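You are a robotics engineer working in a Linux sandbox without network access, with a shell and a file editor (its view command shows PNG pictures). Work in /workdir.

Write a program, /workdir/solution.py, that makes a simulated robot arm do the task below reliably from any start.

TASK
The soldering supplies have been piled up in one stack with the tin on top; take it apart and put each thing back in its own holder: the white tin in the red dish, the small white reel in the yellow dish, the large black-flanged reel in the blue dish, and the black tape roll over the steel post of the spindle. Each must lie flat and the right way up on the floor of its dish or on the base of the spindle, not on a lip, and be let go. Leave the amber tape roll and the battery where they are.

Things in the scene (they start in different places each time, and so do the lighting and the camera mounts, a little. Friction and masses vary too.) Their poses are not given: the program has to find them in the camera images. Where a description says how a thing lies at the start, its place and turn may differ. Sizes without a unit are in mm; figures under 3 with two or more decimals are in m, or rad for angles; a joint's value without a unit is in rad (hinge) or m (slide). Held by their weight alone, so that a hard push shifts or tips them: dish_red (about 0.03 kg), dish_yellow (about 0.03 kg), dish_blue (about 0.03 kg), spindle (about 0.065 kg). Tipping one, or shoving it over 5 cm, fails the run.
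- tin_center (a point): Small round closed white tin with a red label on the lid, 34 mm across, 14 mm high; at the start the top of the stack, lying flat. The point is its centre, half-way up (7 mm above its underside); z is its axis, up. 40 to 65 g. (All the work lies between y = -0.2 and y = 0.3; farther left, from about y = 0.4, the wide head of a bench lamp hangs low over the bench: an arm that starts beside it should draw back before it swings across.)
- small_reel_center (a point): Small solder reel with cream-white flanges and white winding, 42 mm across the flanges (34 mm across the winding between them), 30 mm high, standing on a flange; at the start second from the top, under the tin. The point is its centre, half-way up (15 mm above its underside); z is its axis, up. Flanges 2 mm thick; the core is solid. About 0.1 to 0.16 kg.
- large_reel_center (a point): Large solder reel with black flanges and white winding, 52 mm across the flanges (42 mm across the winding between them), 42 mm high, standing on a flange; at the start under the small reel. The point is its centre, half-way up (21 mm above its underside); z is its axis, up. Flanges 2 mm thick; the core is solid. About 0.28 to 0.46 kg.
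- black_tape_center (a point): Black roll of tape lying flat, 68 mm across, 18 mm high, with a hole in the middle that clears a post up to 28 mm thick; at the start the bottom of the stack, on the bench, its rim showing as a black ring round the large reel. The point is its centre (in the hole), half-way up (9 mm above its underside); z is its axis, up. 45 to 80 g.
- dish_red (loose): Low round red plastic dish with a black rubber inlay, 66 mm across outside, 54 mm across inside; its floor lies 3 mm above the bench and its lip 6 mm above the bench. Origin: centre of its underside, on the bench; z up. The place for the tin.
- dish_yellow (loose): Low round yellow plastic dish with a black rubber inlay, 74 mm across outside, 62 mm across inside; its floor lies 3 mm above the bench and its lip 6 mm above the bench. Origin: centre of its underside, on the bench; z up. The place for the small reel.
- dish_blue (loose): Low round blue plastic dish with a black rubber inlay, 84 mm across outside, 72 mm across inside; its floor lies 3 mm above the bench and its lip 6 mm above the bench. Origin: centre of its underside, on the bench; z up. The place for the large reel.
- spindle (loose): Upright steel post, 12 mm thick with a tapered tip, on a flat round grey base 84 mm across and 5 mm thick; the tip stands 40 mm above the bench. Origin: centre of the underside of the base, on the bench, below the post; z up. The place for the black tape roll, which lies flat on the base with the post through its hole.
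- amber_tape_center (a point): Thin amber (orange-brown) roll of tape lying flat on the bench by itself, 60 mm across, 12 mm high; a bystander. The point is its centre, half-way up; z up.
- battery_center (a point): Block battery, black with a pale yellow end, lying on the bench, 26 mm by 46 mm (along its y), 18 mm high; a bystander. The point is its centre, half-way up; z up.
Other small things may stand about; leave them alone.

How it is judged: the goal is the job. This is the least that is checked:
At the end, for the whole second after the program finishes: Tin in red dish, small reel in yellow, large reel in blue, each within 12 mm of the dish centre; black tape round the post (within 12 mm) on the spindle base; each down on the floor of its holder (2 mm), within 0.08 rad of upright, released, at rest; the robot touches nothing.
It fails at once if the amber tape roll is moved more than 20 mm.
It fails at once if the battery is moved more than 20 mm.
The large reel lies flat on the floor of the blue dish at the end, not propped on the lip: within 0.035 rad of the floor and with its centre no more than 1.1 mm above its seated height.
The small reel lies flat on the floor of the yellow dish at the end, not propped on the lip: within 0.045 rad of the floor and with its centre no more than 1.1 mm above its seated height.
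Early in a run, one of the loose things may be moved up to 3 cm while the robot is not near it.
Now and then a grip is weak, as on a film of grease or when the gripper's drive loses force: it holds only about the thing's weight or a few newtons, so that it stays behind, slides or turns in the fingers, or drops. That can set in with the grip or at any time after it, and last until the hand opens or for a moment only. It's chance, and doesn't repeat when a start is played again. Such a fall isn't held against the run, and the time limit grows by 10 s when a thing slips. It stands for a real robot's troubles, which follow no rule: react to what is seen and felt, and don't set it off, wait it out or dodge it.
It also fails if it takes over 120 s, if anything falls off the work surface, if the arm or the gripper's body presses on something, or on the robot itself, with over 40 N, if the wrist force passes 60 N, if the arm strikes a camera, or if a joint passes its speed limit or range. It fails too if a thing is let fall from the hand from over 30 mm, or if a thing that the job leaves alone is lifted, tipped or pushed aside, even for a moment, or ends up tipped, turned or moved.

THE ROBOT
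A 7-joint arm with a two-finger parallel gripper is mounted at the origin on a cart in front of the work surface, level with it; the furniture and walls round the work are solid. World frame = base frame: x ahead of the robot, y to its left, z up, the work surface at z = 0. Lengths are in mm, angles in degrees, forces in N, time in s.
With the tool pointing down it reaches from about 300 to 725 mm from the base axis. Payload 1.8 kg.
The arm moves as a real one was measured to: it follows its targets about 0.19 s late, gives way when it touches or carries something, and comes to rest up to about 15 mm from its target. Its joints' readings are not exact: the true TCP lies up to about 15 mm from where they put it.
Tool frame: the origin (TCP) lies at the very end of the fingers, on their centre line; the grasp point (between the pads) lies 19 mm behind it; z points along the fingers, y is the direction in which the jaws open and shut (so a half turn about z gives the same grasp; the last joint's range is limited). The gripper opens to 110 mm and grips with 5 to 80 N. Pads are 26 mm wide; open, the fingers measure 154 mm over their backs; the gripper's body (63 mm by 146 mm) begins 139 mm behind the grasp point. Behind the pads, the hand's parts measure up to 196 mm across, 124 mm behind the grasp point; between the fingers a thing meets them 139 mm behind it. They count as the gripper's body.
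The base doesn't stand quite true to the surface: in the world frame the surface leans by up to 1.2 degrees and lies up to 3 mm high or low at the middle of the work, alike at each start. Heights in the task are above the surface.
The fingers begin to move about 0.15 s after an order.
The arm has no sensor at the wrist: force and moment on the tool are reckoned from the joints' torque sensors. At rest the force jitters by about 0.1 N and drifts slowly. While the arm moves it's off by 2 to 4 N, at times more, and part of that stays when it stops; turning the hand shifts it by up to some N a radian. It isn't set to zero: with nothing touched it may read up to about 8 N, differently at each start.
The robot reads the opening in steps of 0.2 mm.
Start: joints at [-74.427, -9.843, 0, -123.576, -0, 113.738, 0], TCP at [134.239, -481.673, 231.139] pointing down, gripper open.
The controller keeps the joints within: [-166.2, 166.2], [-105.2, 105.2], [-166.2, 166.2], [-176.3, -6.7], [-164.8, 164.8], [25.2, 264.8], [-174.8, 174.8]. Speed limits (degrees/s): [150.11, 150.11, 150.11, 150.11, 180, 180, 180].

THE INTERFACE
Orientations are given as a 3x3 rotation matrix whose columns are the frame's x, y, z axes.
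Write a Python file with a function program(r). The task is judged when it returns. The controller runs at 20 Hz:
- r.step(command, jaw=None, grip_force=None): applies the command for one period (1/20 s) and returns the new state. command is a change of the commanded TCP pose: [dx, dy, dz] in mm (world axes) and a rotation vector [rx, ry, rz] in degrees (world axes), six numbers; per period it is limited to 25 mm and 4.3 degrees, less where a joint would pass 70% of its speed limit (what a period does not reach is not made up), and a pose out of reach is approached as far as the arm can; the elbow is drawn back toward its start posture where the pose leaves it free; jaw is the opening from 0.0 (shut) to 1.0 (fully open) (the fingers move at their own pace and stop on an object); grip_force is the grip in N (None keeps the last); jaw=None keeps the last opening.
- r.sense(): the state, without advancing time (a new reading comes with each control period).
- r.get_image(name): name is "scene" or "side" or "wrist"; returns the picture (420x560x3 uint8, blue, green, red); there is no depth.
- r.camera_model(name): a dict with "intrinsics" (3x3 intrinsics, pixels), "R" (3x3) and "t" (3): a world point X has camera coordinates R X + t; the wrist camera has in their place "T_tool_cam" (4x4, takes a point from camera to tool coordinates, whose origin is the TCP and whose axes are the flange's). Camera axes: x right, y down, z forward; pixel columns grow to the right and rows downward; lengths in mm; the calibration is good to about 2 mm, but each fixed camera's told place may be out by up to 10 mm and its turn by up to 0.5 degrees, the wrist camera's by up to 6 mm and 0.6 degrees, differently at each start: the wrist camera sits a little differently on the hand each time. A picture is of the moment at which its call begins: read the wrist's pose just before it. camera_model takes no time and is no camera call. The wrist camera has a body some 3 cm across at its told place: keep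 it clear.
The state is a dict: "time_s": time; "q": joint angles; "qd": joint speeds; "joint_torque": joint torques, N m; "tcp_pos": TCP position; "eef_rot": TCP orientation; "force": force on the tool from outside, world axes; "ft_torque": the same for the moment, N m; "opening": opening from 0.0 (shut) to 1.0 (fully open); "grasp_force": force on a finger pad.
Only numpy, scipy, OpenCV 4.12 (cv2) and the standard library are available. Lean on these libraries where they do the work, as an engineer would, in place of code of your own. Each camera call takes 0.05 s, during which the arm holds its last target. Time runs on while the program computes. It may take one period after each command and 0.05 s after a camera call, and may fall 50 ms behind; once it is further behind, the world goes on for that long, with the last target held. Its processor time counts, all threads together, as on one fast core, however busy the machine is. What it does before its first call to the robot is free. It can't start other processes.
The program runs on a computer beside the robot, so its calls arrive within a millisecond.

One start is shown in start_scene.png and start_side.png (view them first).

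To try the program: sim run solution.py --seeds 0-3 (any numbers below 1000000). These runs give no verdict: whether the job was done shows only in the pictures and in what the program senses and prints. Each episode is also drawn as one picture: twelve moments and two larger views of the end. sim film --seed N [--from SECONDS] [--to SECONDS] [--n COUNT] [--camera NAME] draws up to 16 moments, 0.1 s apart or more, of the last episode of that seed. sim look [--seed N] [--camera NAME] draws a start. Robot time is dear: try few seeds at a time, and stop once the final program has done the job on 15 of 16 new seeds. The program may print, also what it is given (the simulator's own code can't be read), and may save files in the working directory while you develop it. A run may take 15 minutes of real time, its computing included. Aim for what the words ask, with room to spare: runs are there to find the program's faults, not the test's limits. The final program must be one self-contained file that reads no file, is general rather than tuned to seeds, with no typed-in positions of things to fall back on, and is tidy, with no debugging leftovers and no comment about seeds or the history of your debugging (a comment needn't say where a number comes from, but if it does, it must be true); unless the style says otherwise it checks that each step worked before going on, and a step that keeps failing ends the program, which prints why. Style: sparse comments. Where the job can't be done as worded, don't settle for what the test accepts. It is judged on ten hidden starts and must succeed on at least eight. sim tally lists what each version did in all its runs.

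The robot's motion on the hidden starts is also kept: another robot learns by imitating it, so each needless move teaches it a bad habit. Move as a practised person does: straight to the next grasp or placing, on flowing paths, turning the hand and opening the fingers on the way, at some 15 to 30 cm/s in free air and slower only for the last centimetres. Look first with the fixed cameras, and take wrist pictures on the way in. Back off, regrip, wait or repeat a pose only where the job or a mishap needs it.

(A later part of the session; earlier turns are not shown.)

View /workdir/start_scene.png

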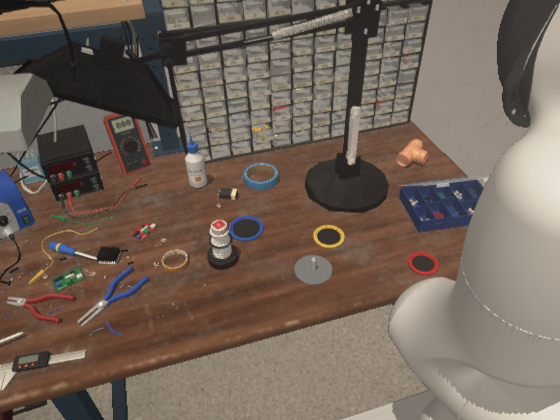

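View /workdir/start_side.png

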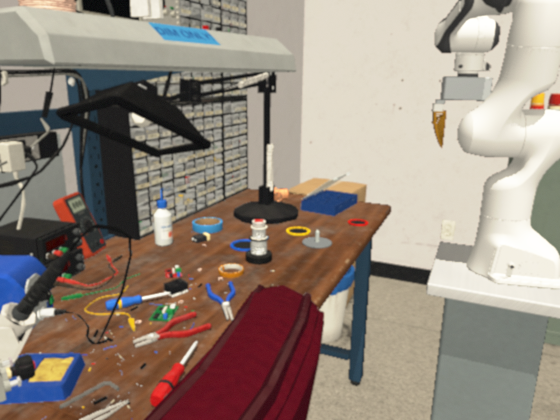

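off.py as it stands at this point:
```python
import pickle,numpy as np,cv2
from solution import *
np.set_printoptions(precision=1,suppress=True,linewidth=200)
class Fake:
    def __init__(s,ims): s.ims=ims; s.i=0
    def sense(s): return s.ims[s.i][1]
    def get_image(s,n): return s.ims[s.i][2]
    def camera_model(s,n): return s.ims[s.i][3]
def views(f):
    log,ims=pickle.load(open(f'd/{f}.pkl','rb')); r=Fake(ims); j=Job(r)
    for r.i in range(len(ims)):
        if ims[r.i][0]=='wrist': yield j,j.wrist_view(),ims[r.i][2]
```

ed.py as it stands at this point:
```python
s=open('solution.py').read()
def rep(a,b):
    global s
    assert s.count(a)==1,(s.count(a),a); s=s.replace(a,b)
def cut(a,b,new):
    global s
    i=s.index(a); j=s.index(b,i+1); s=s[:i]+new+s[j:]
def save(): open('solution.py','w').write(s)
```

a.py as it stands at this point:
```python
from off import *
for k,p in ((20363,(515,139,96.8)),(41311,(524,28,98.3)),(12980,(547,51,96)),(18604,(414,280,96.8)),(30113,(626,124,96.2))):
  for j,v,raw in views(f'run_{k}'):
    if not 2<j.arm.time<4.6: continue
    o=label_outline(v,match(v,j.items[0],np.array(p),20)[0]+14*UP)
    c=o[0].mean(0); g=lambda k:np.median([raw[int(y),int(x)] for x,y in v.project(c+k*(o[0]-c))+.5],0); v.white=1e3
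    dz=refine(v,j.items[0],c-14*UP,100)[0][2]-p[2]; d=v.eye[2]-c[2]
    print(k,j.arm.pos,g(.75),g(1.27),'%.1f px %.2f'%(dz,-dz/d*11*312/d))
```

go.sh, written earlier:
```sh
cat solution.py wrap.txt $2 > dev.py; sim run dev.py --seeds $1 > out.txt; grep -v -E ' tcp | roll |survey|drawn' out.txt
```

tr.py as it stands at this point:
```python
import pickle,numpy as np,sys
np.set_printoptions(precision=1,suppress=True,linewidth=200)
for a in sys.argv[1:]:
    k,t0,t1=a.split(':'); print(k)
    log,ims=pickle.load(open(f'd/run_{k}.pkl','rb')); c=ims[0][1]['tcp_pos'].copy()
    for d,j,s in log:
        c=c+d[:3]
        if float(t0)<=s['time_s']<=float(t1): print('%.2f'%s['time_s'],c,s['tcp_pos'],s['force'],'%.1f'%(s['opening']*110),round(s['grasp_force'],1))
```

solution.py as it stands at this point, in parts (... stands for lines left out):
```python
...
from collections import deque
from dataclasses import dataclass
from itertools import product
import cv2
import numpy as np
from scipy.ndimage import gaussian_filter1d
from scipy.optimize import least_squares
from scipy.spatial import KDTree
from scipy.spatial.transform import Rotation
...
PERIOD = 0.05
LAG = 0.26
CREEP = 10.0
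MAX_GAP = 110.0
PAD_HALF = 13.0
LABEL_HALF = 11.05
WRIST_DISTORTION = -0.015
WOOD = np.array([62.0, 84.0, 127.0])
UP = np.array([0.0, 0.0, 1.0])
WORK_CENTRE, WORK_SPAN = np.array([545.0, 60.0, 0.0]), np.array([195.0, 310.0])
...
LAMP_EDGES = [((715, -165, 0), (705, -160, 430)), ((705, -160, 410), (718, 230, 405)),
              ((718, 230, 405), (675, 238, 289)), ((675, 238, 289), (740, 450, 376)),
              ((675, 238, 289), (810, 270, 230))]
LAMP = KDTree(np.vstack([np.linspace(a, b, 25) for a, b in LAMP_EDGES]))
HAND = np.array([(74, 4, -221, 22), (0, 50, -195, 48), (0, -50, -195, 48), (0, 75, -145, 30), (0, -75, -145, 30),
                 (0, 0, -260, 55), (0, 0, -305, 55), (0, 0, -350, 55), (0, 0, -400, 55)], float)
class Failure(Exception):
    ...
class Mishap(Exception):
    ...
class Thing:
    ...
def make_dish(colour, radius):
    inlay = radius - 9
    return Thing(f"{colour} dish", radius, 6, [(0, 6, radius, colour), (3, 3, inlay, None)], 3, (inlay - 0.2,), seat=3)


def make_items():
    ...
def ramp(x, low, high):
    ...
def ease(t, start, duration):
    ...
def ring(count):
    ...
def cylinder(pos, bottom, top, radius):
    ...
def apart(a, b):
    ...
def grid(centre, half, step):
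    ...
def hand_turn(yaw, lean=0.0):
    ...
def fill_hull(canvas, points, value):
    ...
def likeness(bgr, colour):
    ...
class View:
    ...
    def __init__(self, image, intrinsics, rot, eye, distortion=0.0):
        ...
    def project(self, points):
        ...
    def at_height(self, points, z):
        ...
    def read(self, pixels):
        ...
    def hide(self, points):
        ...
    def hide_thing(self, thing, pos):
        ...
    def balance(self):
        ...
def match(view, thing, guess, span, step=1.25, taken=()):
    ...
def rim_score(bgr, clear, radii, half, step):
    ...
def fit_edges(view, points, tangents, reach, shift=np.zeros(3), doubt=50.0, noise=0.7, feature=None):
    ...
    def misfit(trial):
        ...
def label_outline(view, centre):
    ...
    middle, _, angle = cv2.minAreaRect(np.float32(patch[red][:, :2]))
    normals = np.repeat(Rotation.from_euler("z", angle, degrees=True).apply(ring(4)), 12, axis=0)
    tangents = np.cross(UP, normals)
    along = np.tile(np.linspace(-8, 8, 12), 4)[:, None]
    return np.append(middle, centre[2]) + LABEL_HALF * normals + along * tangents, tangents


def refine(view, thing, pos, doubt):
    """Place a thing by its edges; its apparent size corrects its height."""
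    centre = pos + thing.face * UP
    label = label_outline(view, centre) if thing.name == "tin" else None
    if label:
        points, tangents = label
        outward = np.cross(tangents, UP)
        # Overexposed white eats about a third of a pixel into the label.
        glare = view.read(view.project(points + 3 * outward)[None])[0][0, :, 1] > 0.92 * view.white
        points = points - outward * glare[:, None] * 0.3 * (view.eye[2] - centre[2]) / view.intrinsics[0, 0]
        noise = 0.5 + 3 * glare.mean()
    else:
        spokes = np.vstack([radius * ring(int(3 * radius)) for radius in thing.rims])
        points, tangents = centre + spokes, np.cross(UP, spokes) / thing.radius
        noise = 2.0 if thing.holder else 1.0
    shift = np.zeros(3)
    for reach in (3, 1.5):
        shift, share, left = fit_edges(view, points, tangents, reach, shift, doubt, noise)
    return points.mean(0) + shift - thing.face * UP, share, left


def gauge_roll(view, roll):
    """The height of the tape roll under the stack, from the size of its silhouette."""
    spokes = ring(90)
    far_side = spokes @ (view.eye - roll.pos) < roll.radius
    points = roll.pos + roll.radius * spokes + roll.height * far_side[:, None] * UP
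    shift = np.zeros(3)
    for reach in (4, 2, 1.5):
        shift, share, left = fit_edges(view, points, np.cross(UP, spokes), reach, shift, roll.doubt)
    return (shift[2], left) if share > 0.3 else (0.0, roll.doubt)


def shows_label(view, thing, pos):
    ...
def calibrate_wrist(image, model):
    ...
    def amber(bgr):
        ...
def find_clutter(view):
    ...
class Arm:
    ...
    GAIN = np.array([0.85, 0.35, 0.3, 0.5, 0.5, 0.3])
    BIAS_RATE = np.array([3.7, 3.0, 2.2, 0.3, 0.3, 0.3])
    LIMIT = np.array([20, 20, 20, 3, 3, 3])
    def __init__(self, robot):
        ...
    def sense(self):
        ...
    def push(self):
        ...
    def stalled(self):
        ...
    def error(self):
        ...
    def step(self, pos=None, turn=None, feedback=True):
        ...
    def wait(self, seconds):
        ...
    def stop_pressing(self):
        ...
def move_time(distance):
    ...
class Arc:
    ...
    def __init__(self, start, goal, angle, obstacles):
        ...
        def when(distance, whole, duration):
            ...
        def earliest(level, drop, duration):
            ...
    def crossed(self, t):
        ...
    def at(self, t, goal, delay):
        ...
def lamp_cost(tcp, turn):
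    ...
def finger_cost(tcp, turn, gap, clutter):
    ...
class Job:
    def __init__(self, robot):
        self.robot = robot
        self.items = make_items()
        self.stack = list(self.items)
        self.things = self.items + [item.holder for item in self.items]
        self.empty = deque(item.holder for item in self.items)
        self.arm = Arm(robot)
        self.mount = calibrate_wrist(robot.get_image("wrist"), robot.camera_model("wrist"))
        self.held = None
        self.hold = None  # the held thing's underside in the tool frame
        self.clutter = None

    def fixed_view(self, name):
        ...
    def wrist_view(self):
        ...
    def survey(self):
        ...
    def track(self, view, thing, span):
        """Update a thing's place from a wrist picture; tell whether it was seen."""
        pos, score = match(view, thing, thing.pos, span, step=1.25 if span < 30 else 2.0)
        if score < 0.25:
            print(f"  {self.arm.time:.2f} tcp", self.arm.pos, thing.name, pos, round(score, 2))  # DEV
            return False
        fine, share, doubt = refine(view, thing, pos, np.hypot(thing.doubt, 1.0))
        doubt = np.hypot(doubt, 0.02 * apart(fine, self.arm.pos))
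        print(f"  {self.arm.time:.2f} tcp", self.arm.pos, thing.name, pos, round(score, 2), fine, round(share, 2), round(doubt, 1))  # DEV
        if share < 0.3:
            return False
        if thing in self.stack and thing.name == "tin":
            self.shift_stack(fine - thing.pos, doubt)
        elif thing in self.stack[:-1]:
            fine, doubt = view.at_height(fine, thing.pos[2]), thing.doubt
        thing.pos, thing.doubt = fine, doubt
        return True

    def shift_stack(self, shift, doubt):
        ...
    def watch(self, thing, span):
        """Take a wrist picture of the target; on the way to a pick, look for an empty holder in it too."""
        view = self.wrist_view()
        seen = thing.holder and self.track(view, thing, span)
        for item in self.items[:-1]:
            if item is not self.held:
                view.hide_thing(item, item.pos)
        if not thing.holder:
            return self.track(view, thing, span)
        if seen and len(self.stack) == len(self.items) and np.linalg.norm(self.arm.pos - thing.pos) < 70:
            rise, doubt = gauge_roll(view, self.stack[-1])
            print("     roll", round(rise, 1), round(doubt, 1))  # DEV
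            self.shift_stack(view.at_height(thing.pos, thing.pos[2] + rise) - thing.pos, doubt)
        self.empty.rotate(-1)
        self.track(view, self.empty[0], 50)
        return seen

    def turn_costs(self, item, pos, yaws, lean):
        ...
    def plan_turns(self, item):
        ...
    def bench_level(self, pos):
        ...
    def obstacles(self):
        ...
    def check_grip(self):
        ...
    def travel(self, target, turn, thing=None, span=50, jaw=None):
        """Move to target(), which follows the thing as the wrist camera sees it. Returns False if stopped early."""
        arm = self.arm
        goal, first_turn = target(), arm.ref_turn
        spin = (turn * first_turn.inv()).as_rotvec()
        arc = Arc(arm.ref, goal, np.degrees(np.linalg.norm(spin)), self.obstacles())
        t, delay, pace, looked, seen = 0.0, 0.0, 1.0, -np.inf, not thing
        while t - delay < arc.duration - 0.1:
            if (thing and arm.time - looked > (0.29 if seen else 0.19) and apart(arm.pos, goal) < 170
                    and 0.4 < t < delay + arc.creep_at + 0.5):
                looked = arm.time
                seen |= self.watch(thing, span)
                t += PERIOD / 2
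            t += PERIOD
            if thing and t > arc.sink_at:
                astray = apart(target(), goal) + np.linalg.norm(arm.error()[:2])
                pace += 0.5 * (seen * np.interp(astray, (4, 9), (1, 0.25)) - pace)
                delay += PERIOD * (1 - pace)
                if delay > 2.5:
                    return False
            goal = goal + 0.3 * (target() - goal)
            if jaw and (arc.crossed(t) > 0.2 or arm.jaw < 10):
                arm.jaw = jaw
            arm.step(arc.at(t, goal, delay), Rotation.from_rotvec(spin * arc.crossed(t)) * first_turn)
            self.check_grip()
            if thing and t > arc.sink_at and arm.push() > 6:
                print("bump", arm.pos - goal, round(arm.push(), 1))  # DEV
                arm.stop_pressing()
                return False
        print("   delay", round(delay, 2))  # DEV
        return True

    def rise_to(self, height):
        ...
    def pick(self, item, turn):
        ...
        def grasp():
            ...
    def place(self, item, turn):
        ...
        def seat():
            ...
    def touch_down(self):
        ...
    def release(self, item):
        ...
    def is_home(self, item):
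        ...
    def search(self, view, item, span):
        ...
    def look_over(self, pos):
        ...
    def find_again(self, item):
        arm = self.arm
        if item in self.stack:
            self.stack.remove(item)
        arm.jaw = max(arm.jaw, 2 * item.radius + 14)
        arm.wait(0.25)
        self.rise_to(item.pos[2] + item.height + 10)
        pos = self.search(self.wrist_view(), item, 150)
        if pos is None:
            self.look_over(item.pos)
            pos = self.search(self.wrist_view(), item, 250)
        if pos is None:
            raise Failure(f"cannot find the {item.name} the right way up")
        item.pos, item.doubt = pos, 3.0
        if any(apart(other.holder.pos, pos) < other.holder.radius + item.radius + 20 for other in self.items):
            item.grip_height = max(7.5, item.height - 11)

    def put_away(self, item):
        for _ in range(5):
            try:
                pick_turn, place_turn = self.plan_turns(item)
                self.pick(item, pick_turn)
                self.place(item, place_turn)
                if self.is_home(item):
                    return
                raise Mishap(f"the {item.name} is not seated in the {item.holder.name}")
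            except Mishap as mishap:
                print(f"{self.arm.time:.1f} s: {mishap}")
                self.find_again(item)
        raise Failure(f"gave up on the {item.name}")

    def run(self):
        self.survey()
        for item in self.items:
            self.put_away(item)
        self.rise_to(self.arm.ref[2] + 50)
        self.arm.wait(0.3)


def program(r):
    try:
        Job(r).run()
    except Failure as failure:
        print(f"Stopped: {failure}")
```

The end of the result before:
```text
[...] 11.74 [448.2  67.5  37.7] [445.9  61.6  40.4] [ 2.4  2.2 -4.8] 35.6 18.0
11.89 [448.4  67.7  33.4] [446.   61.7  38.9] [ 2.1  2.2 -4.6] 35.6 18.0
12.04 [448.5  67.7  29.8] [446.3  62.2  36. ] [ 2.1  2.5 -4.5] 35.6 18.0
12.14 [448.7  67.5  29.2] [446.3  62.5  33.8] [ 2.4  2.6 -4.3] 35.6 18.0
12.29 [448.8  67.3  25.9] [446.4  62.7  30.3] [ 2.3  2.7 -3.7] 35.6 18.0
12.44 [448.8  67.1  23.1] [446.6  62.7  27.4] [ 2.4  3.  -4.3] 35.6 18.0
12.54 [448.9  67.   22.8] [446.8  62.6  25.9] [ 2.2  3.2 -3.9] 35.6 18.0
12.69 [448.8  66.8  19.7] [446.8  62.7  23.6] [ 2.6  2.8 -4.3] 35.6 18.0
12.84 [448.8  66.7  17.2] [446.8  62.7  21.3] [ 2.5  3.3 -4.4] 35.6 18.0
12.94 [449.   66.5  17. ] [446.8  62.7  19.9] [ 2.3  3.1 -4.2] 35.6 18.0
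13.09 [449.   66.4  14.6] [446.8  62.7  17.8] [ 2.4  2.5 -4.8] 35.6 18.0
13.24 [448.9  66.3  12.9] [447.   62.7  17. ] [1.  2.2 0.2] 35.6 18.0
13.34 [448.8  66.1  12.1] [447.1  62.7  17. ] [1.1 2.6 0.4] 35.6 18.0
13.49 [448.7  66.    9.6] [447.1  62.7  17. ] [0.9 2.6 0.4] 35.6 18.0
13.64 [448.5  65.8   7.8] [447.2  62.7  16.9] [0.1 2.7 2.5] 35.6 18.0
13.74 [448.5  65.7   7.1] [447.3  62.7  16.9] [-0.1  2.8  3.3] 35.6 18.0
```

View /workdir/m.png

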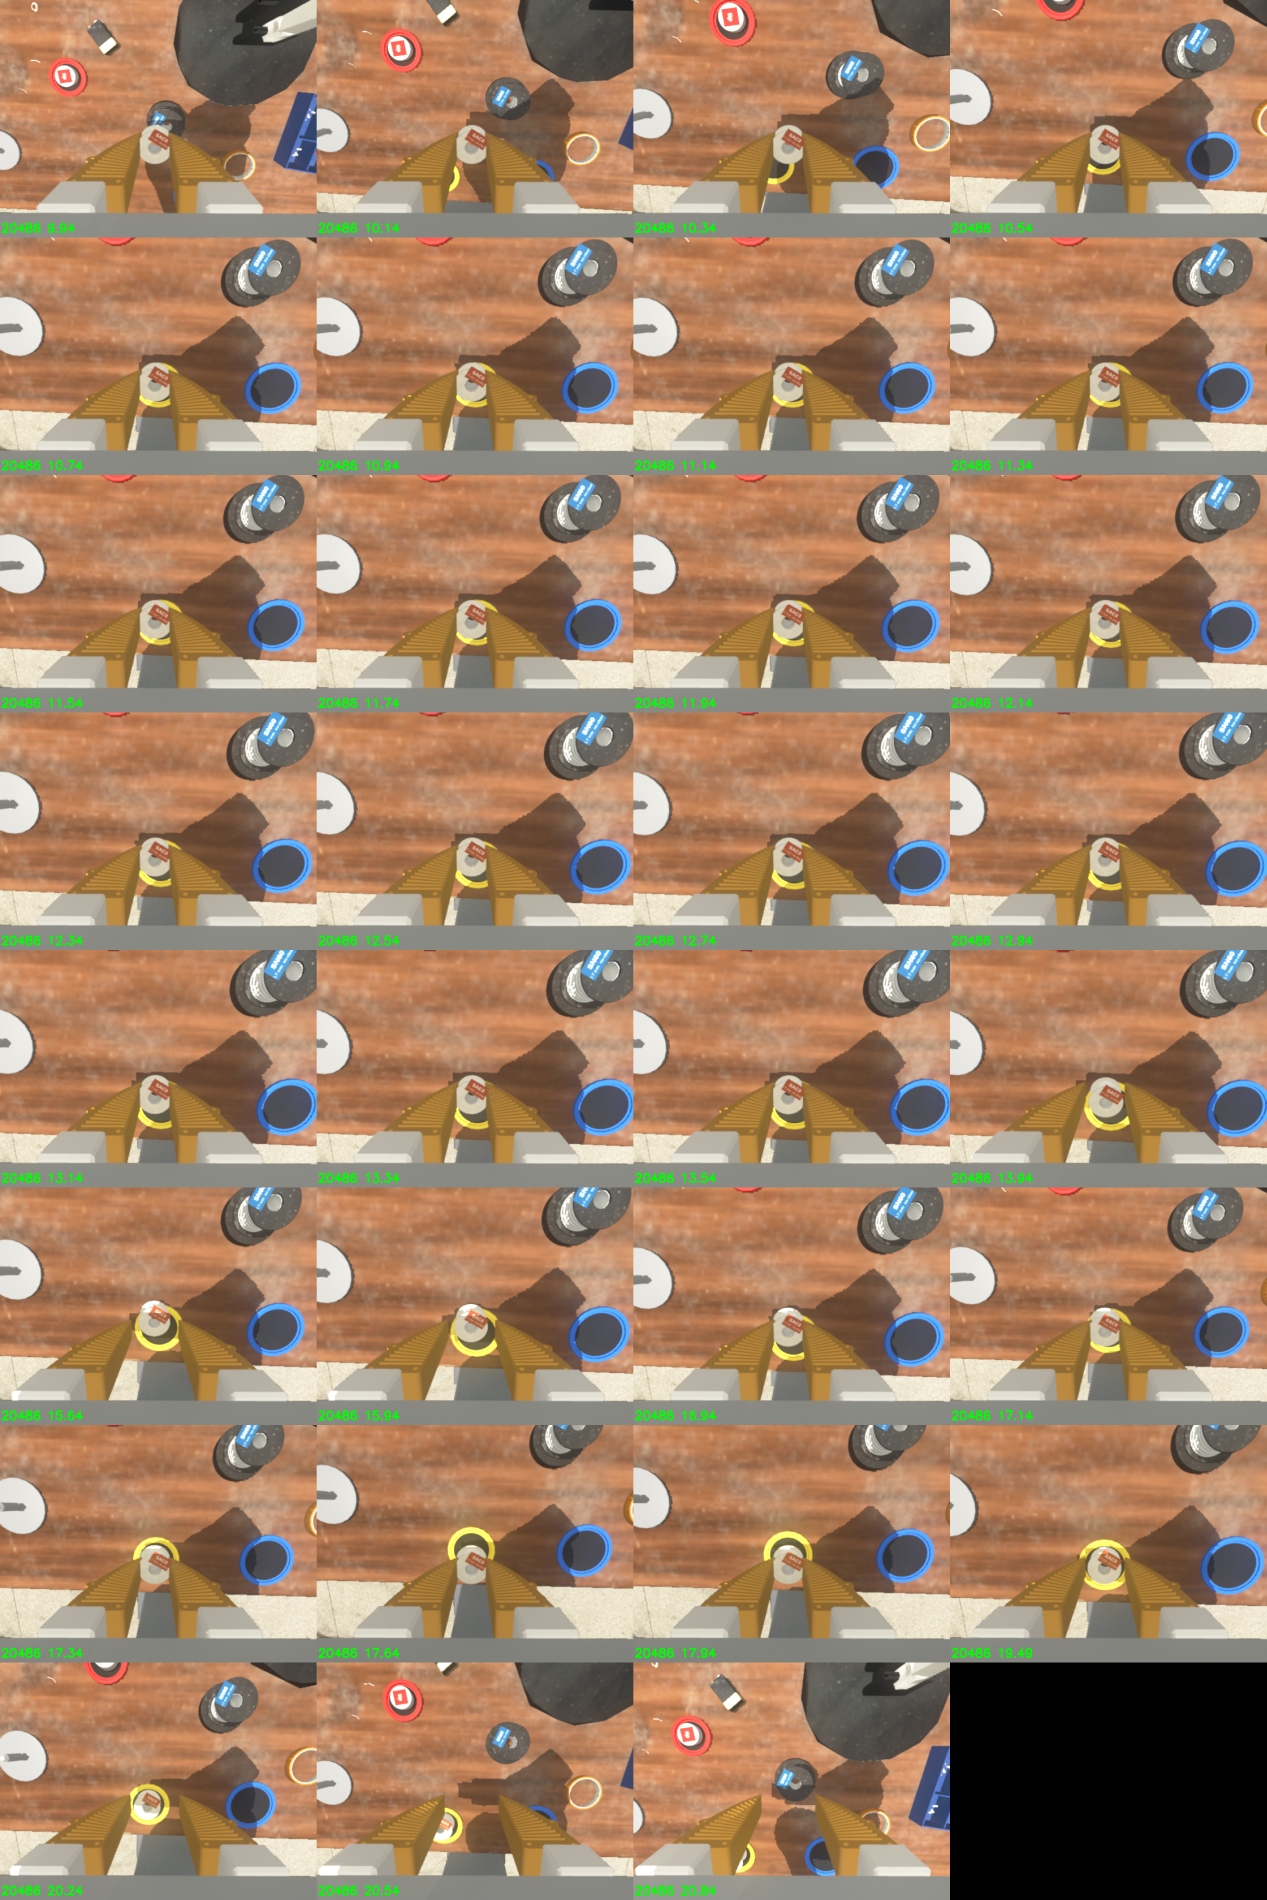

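```bash
cd /workdir; awk "/^seed 100:/{f=1;next} /^seed/{f=0} f" out100.txt | grep 'blue dish' | cut -c1-125 | head -20
cat > ev.py <<'E'
from off import *
import re,io,contextlib
E={i:[] for i in range(4)};F={i:[] for i in range(4)}
for blk in open('out100.txt').read().split('key ')[1:]:
    k=int(blk.split()[0]); D=re.findall(r'down (\S+) \[(.*?)\] \[(.*?)\]',blk)
    if len(D)!=4 or k==32925: continue
    log,ims=pickle.load(open(f'd/v_{k}.pkl','rb')); r=Fake(ims); j=Job(r)
    for i,(t,e,p) in enumerate(D):
        t=float(t);e=np.array(e.split(),float);p=np.array(p.split(),float);p[2]+=e[2];it=j.items[i];h=it.holder;h.pos=p*[1,1,0];h.doubt=10;j.held=it;j.hold=np.array([0,0,it.grip_height]);n=0
        for r.i in range(2,len(ims)):
            if t-2<ims[r.i][1]['time_s']<t:
                with contextlib.redirect_stdout(io.StringIO()): n+=j.track(j.wrist_view(),h,50)
        E[i].append(h.pos[2]-p[2]);F[i].append(n)
for i in E: print(np.array(E[i]),np.mean(E[i]).round(1),np.std(E[i]).round(1),np.array(F[i]))
E
for k in $(grep ' key ' out100.txt | awk '{print $2}'); do cp d/run_$k.pkl d/v_$k.pkl; done; python3 ev.py
python3 - <<'E'
from ed import *
rep("(inlay - 0.2,)","(inlay,)")
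rep('''        noise = 2.0 if thing.holder else 1.0
''','''        noise = 2.0 if thing.holder else 1.0
        if "dish" in thing.name:
            points, tangents = map(np.vstack, zip((points, tangents), silhouette(view, thing, pos)))
''')
rep("        points, tangents = label\n","        points, tangents = label\n        pos = points.mean(0) - thing.face * UP\n")
rep("return points.mean(0) + shift - thing.face * UP, share, left","return pos + shift, share, left")
rep("def refine(",'''def silhouette(view, thing, pos):
    """Points and tangents round a low cylinder: its foot on the camera's side, its top on the far side."""
    spokes = ring(90)
    far_side = spokes @ (view.eye - pos) < thing.radius
    return pos + thing.radius * spokes + thing.height * far_side[:, None] * UP, np.cross(UP, spokes)


def refine(''')
cut("    spokes = ring(90)\n    far_side = spokes @ (view.eye - roll.pos)","    shift = np.zeros(3)\n    for reach in (4","    points, tangents = silhouette(view, roll, roll.pos)\n")
rep("points, np.cross(UP, spokes), reach, shift, roll.doubt","points, tangents, reach, shift, roll.doubt")
rep("0.02 * apart(fine","0.03 * apart(fine")
save()
E
python3 ev.py
```

```text
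    survey blue dish [453.8 181.2   0. ] 0.74
      3.29 tcp [576.7  -2.3 148.4] blue dish [479.8 151.2   0. ] 0.02
      9.04 tcp [524.5  68.1  27.8] blue dish [499.8 147.2   0. ] 0.06
      10.24 tcp [643.6  63.7  88.9] blue dish [497.8 133.2   0. ] 0.02
      16.09 tcp [638.9  67.7  70.8] blue dish [465.8 231.2   0. ] 0.04
      17.79 tcp [588.5 101.   67.6] blue dish [419.8 231.2   0. ] 0.07
      17.99 tcp [537.1 135.2  59.1] blue dish [455.8 195.2   0. ] 0.05
      18.19 tcp [494.5 159.   52.5] blue dish [437.8 195.2   0. ] 0.21
      18.39 tcp [464.9 173.3  50.2] blue dish [437.8 193.2   0. ] 0.24
      18.59 tcp [454.  178.2  49.4] blue dish [437.8 193.2   0. ] 0.28 [438.8 194.4   1.6] 0.29 7.5
      18.79 tcp [454.3 178.5  49.4] blue dish [437.8 193.2   0. ] 0.28 [439.1 194.4   2.1] 0.27 8.0
      18.99 tcp [454.6 179.2  49.6] blue dish [437.8 193.2   0. ] 0.27 [438.6 194.6   0.5] 0.27 8.1
      19.19 tcp [454.4 180.4  49.4] blue dish [437.8 193.2   0. ] 0.27 [438.8 194.5   1.4] 0.24 8.6
      19.39 tcp [453.9 180.8  47.4] blue dish [437.8 193.2   0. ] 0.27 [438.7 194.6   0.9] 0.23 8.8
      19.59 tcp [454.  181.1  43.6] blue dish [437.8 193.2   0. ] 0.26 [438.6 194.7   1. ] 0.23 8.8
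      19.79 tcp [454.3 181.6  39.5] blue dish [437.8 193.2   0. ] 0.25 [438.4 194.9   0.6] 0.21 9.2
      19.99 tcp [454.6 182.   36.5] blue dish [437.8 193.2   0. ] 0.25
      20.19 tcp [454.9 182.2  34.2] blue dish [437.8 193.2   0. ] 0.24
      20.39 tcp [454.9 182.   31.9] blue dish [437.8 193.2   0. ] 0.24
      20.59 tcp [454.8 181.9  29.8] blue dish [437.8 193.2   0. ] 0.24
[ 1.6 -1.4 -0.4  4.7 -2.9  0.7 -2.2 -4.1 -3.2 -5.2] -1.2 2.8 [3 5 3 3 4 5 2 4 4 4]
[-1.9  0.2 -4.1 -5.8  0.4  1.3 -0.9 -4.3 -2.7 -2.9] -2.1 2.2 [4 4 5 3 3 5 4 6 6 5]
[-6.8  0.6  3.4 -1.4  5.2 -0.3 -1.7 -4.8  1.8 -0.7] -0.5 3.4 [0 4 4 3 3 5 2 5 5 4]
[-4.3  3.3  4.5 -2.3 -0.3  0.7 -0.8 -1.7 -1.5  2. ] -0.0 2.5 [6 4 4 2 3 4 4 5 4 4]
[ -2.9  -5.5  -5.1  -2.8 -13.8  -6.   -6.8 -11.3  -5.8  -5.5] -6.5 3.3 [3 4 6 3 4 5 3 5 5 5]
[-2.4 -5.  -1.7 -6.6 -5.4 -4.1 -4.3 -8.2 -3.8 -4.9] -4.6 1.8 [3 4 5 3 3 5 5 6 6 5]
[-12.8  -4.9  -1.3  -4.7  -5.3  -4.2  -5.9  -9.1  -2.8  -5.1] -5.6 3.1 [1 4 4 4 3 5 2 5 5 5]
[-4.2  3.2  4.5 -2.2 -0.3  0.8 -0.9 -1.9 -1.7  2.1] -0.1 2.5 [6 4 4 2 3 4 4 5 4 4]
```

```bash
cd /workdir; python3 - <<'E'
from ed import *
rep("(inlay,)","(inlay - 0.3,)")
rep('''        if "dish" in thing.name:
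            points, tangents = map(np.vstack, zip((points, tangents), silhouette(view, thing, pos)))
''','')
cut("def silhouette","def refine(","")
rep("    points, tangents = silhouette(view, roll, roll.pos)\n","""    spokes = ring(90)
    far_side = spokes @ (view.eye - roll.pos) < roll.radius
    points, tangents = roll.pos + roll.radius * spokes + roll.height * far_side[:, None] * UP, np.cross(UP, spokes)
""")
rep("        if score < 0.25:","        # A dish's colour is telling even when the thing in the hand hides most of it.\n        least_score, least_share = (0.15, 0.15) if self.held and \"dish\" in thing.name else (0.25, 0.3)\n        if score < least_score:")
rep("        if share < 0.3:\n            return False","        if share < least_share:\n            return False")
rep('''        self.empty.rotate(-1)
        self.track(view, self.empty[0], 50)
''','''        self.track(view, thing.holder, 50)
        self.empty.rotate(-1)
        if self.empty[0] is not thing.holder:
            self.track(view, self.empty[0], 50)
''')
cut("        t, delay, pace, looked","            if jaw and",'''        t, delay, pace, looked, seen = 0.0, 0.0, 1.0, -np.inf, not thing
        while t - delay < arc.duration - 0.1:
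            tick = PERIOD
            if (thing and arm.time - looked > (0.29 if seen else 0.19) and apart(arm.pos, goal) < 170
                    and 0.4 < t < delay + arc.creep_at + 0.5):
                looked = arm.time
                seen |= self.watch(thing, span)
                tick *= 1.5
            t += tick
            if thing and t > arc.sink_at:
                astray = apart(target(), goal) + np.linalg.norm(arm.error()[:2])
                pace += 0.5 * (seen * np.interp(astray, (4, 9), (1, 0.25)) - pace)
                delay += tick * (1 - pace)
                if delay > 3:
                    return False
            # Drawing back from the camera's side uncovers a target that the hand hides.
            peek = 25 * turn.apply((1, 0, 0)) * (1, 1, 0) * (not seen) * ease(delay, 0.6, 0.6)
            goal = goal + 0.3 * (target() - peek - goal)
''')
cut("    def put_away","def program",'''    def put_away(self, item):
        for _ in range(5):
            try:
                pick_turn, place_turn = self.plan_turns(item)
                self.pick(item, pick_turn)
                self.place(item, place_turn)
                if not self.is_home(item):
                    raise Mishap(f"the {item.name} is not seated in the {item.holder.name}")
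                self.empty.remove(item.holder)
                return
            except Mishap as mishap:
                print(f"{self.arm.time:.1f} s: {mishap}")
                self.find_again(item)
        raise Failure(f"the {item.name} could not be put away in five tries")

    def recheck(self, item):
        self.look_over(item.pos)
        if not self.is_home(item):
            print(f"{self.arm.time:.1f} s: the {item.name} has been knocked out of place")
            self.empty.append(item.holder)
            self.find_again(item)
            self.put_away(item)

    def run(self):
        self.survey()
        for item in self.items:
            self.put_away(item)
        while self.suspects:
            self.recheck(self.suspects.pop())
        if self.arm.ref[2] < 100:
            self.rise_to(self.arm.ref[2] + 50)
            self.arm.wait(0.3)
        print("All four things are in their holders.")


''')
rep("        item.pos, item.doubt = pos, 3.0\n","""        self.suspects |= {other for other in self.items if other.holder not in self.empty
                          and apart(other.pos, pos) < other.holder.radius + item.radius + 15}
        item.pos, item.doubt = pos, 3.0
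""")
rep("        self.clutter = None\n","        self.clutter = None\n        self.suspects = set()  # things put away that a falling one may have hit\n")
rep('''        if any(apart(other.holder.pos, pos) <''','''        # Beside a holder the fingertips must stay above its lip.
        if any(apart(other.holder.pos, pos) <''')
save()
E
python3 ev.py; awk "/^seed 111:/{f=1;next} /^seed/{f=0} f" out100.txt | grep -E 'plan|grip|down'
cat > exp3.txt <<'E'

def _program(r):
    j=Job(r); j.survey()
E
sh go.sh 200-223 exp3.txt >/dev/null; cat > a.py <<'E'
from off import *
import re,io,contextlib
T=[]
for k in re.findall(r'key (\d+)',open('out.txt').read()):
    log,ims=pickle.load(open(f'd/run_{k}.pkl','rb')); r=Fake(ims); j=Job(r); r.i=1
    with contextlib.redirect_stdout(io.StringIO()): j.survey()
    v=j.fixed_view('scene'); o=[]; im=ims[1][2].copy()
    for t in [j.items[0]]+list(j.empty):
        o.append('%.2f/%.2f'%(match(v,t,WORK_CENTRE+t.pos*UP,WORK_SPAN,2.5)[1],match(v,t,WORK_CENTRE+t.pos*UP,WORK_SPAN,2.5,[t])[1])); cv2.drawMarker(im,np.int32(v.project(t.pos+t.face*UP)),(0,255,0),0,6)
    for x,y in np.int32(v.project(j.clutter)): im[y,min(x,559)]=(255,0,255)
    print(k,*o); T.append(im[170:340,140:470])
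cv2.imwrite('m.png',cv2.resize(np.vstack([np.hstack(T[i:i+4]) for i in range(0,24,4)]),None,fx=1.4,fy=1.4))
E
python3 a.py
```

View /workdir/m.png

```text
[ 2.5 -0.2  1.2  5.6 -1.   2.1 -0.9 -2.8 -2.  -3.8] 0.1 2.7 [3 5 6 3 4 5 4 4 4 5]
[-0.6  1.1 -2.2 -5.   1.2  2.1  0.1 -3.6 -1.7 -2. ] -1.1 2.1 [4 4 5 4 3 5 5 6 6 5]
[-3.5  1.3  3.7 -0.5  5.8  0.3 -0.9 -4.   2.3  0.2] 0.5 2.9 [6 4 4 3 3 5 2 5 5 4]
[-4.2  3.2  4.5 -2.2 -0.3  0.8 -0.9 -1.9 -1.7  2.1] -0.1 2.5 [6 4 4 2 3 4 4 5 4 4]
    plan tin [ 10. -15. -15.   0.]
    grip 3.58 0 [-1.9  0.2 -0.2] [ 522.6 -199.3  101.2] 30.9 15
    down 6.18 [0.3 0.  5.2] [547.5 121.4   0.3] 5.0
    plan small reel [6.4 0.  0.  0. ]
    grip 9.33 0 [-0.4  0.4  0.1] [ 523.6 -197.5   71.2] 35.6 18
    down 12.78 [ 0.4 -0.8  2.9] [545.6 226.7   1.6] 2.2
    plan large reel [98.6  0.   0.   8. ]
    grip 16.53 0 [-1.1  0.7 -0.7] [ 523.1 -195.7   29.2] 44.4 28
    down 19.73 [ 0.4 -0.4  0.6] [677.7  87.9   6.2] 2.6
    plan black tape [133.3   0.  -45.    0. ]
    grip 24.03 11 [-0.8  0.9 -0.7] [ 522.5 -195.9    8.9] 64.4 22
    down 26.88 [-0.8  0.1 -1.9] [550.3 -24.1   8.2] 5.2
18671 0.58/0.27 0.77/0.28 0.77/0.33 0.76/0.35 0.87/0.33
21712 0.59/0.29 0.74/0.30 0.73/0.34 0.69/0.35 0.90/0.37
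24250 0.57/0.33 0.72/0.34 0.43/0.35 0.63/0.34 0.39/0.39
6609 0.58/0.30 0.78/0.33 0.71/0.33 0.76/0.35 0.35/0.29
37432 0.61/0.32 0.72/0.35 0.54/0.34 0.67/0.34 0.89/0.35
31810 0.55/0.28 0.76/0.31 0.47/0.33 0.71/0.34 0.80/0.35
8388 0.59/0.29 0.64/0.33 0.57/0.32 0.65/0.34 0.87/0.38
11999 0.58/0.30 0.74/0.33 0.71/0.34 0.69/0.35 0.34/0.33
32963 0.60/0.26 0.77/0.33 0.70/0.35 0.34/0.34 0.89/0.30
32716 0.58/0.30 0.73/0.33 0.56/0.33 0.69/0.35 0.87/0.36
6398 0.62/0.31 0.74/0.32 0.74/0.34 0.68/0.34 0.88/0.35
14669 0.59/0.26 0.73/0.33 0.47/0.33 0.55/0.35 0.87/0.31
22357 0.59/0.28 0.71/0.32 0.71/0.34 0.67/0.35 0.89/0.37
12966 0.60/0.33 0.70/0.32 0.70/0.33 0.64/0.34 0.88/0.36
16073 0.65/0.32 0.67/0.33 0.70/0.34 0.58/0.34 0.87/0.39
35225 0.58/0.31 0.76/0.34 0.59/0.35 0.68/0.34 0.89/0.34
27474 0.60/0.32 0.74/0.33 0.58/0.35 0.68/0.34 0.87/0.32
36079 0.55/0.27 0.65/0.32 0.65/0.33 0.68/0.34 0.87/0.38
7652 0.65/0.31 0.74/0.35 0.73/0.35 0.67/0.35 0.88/0.33
25731 0.54/0.31 0.69/0.30 0.74/0.32 0.60/0.34 0.85/0.40
18752 0.62/0.31 0.72/0.33 0.65/0.34 0.71/0.35 0.85/0.34
8087 0.60/0.27 0.79/0.32 0.78/0.33 0.75/0.34 0.87/0.30
16999 0.60/0.30 0.72/0.30 0.67/0.33 0.71/0.34 0.90/0.34
17844 0.61/0.25 0.74/0.35 0.62/0.34 0.66/0.36 0.86/0.39
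```

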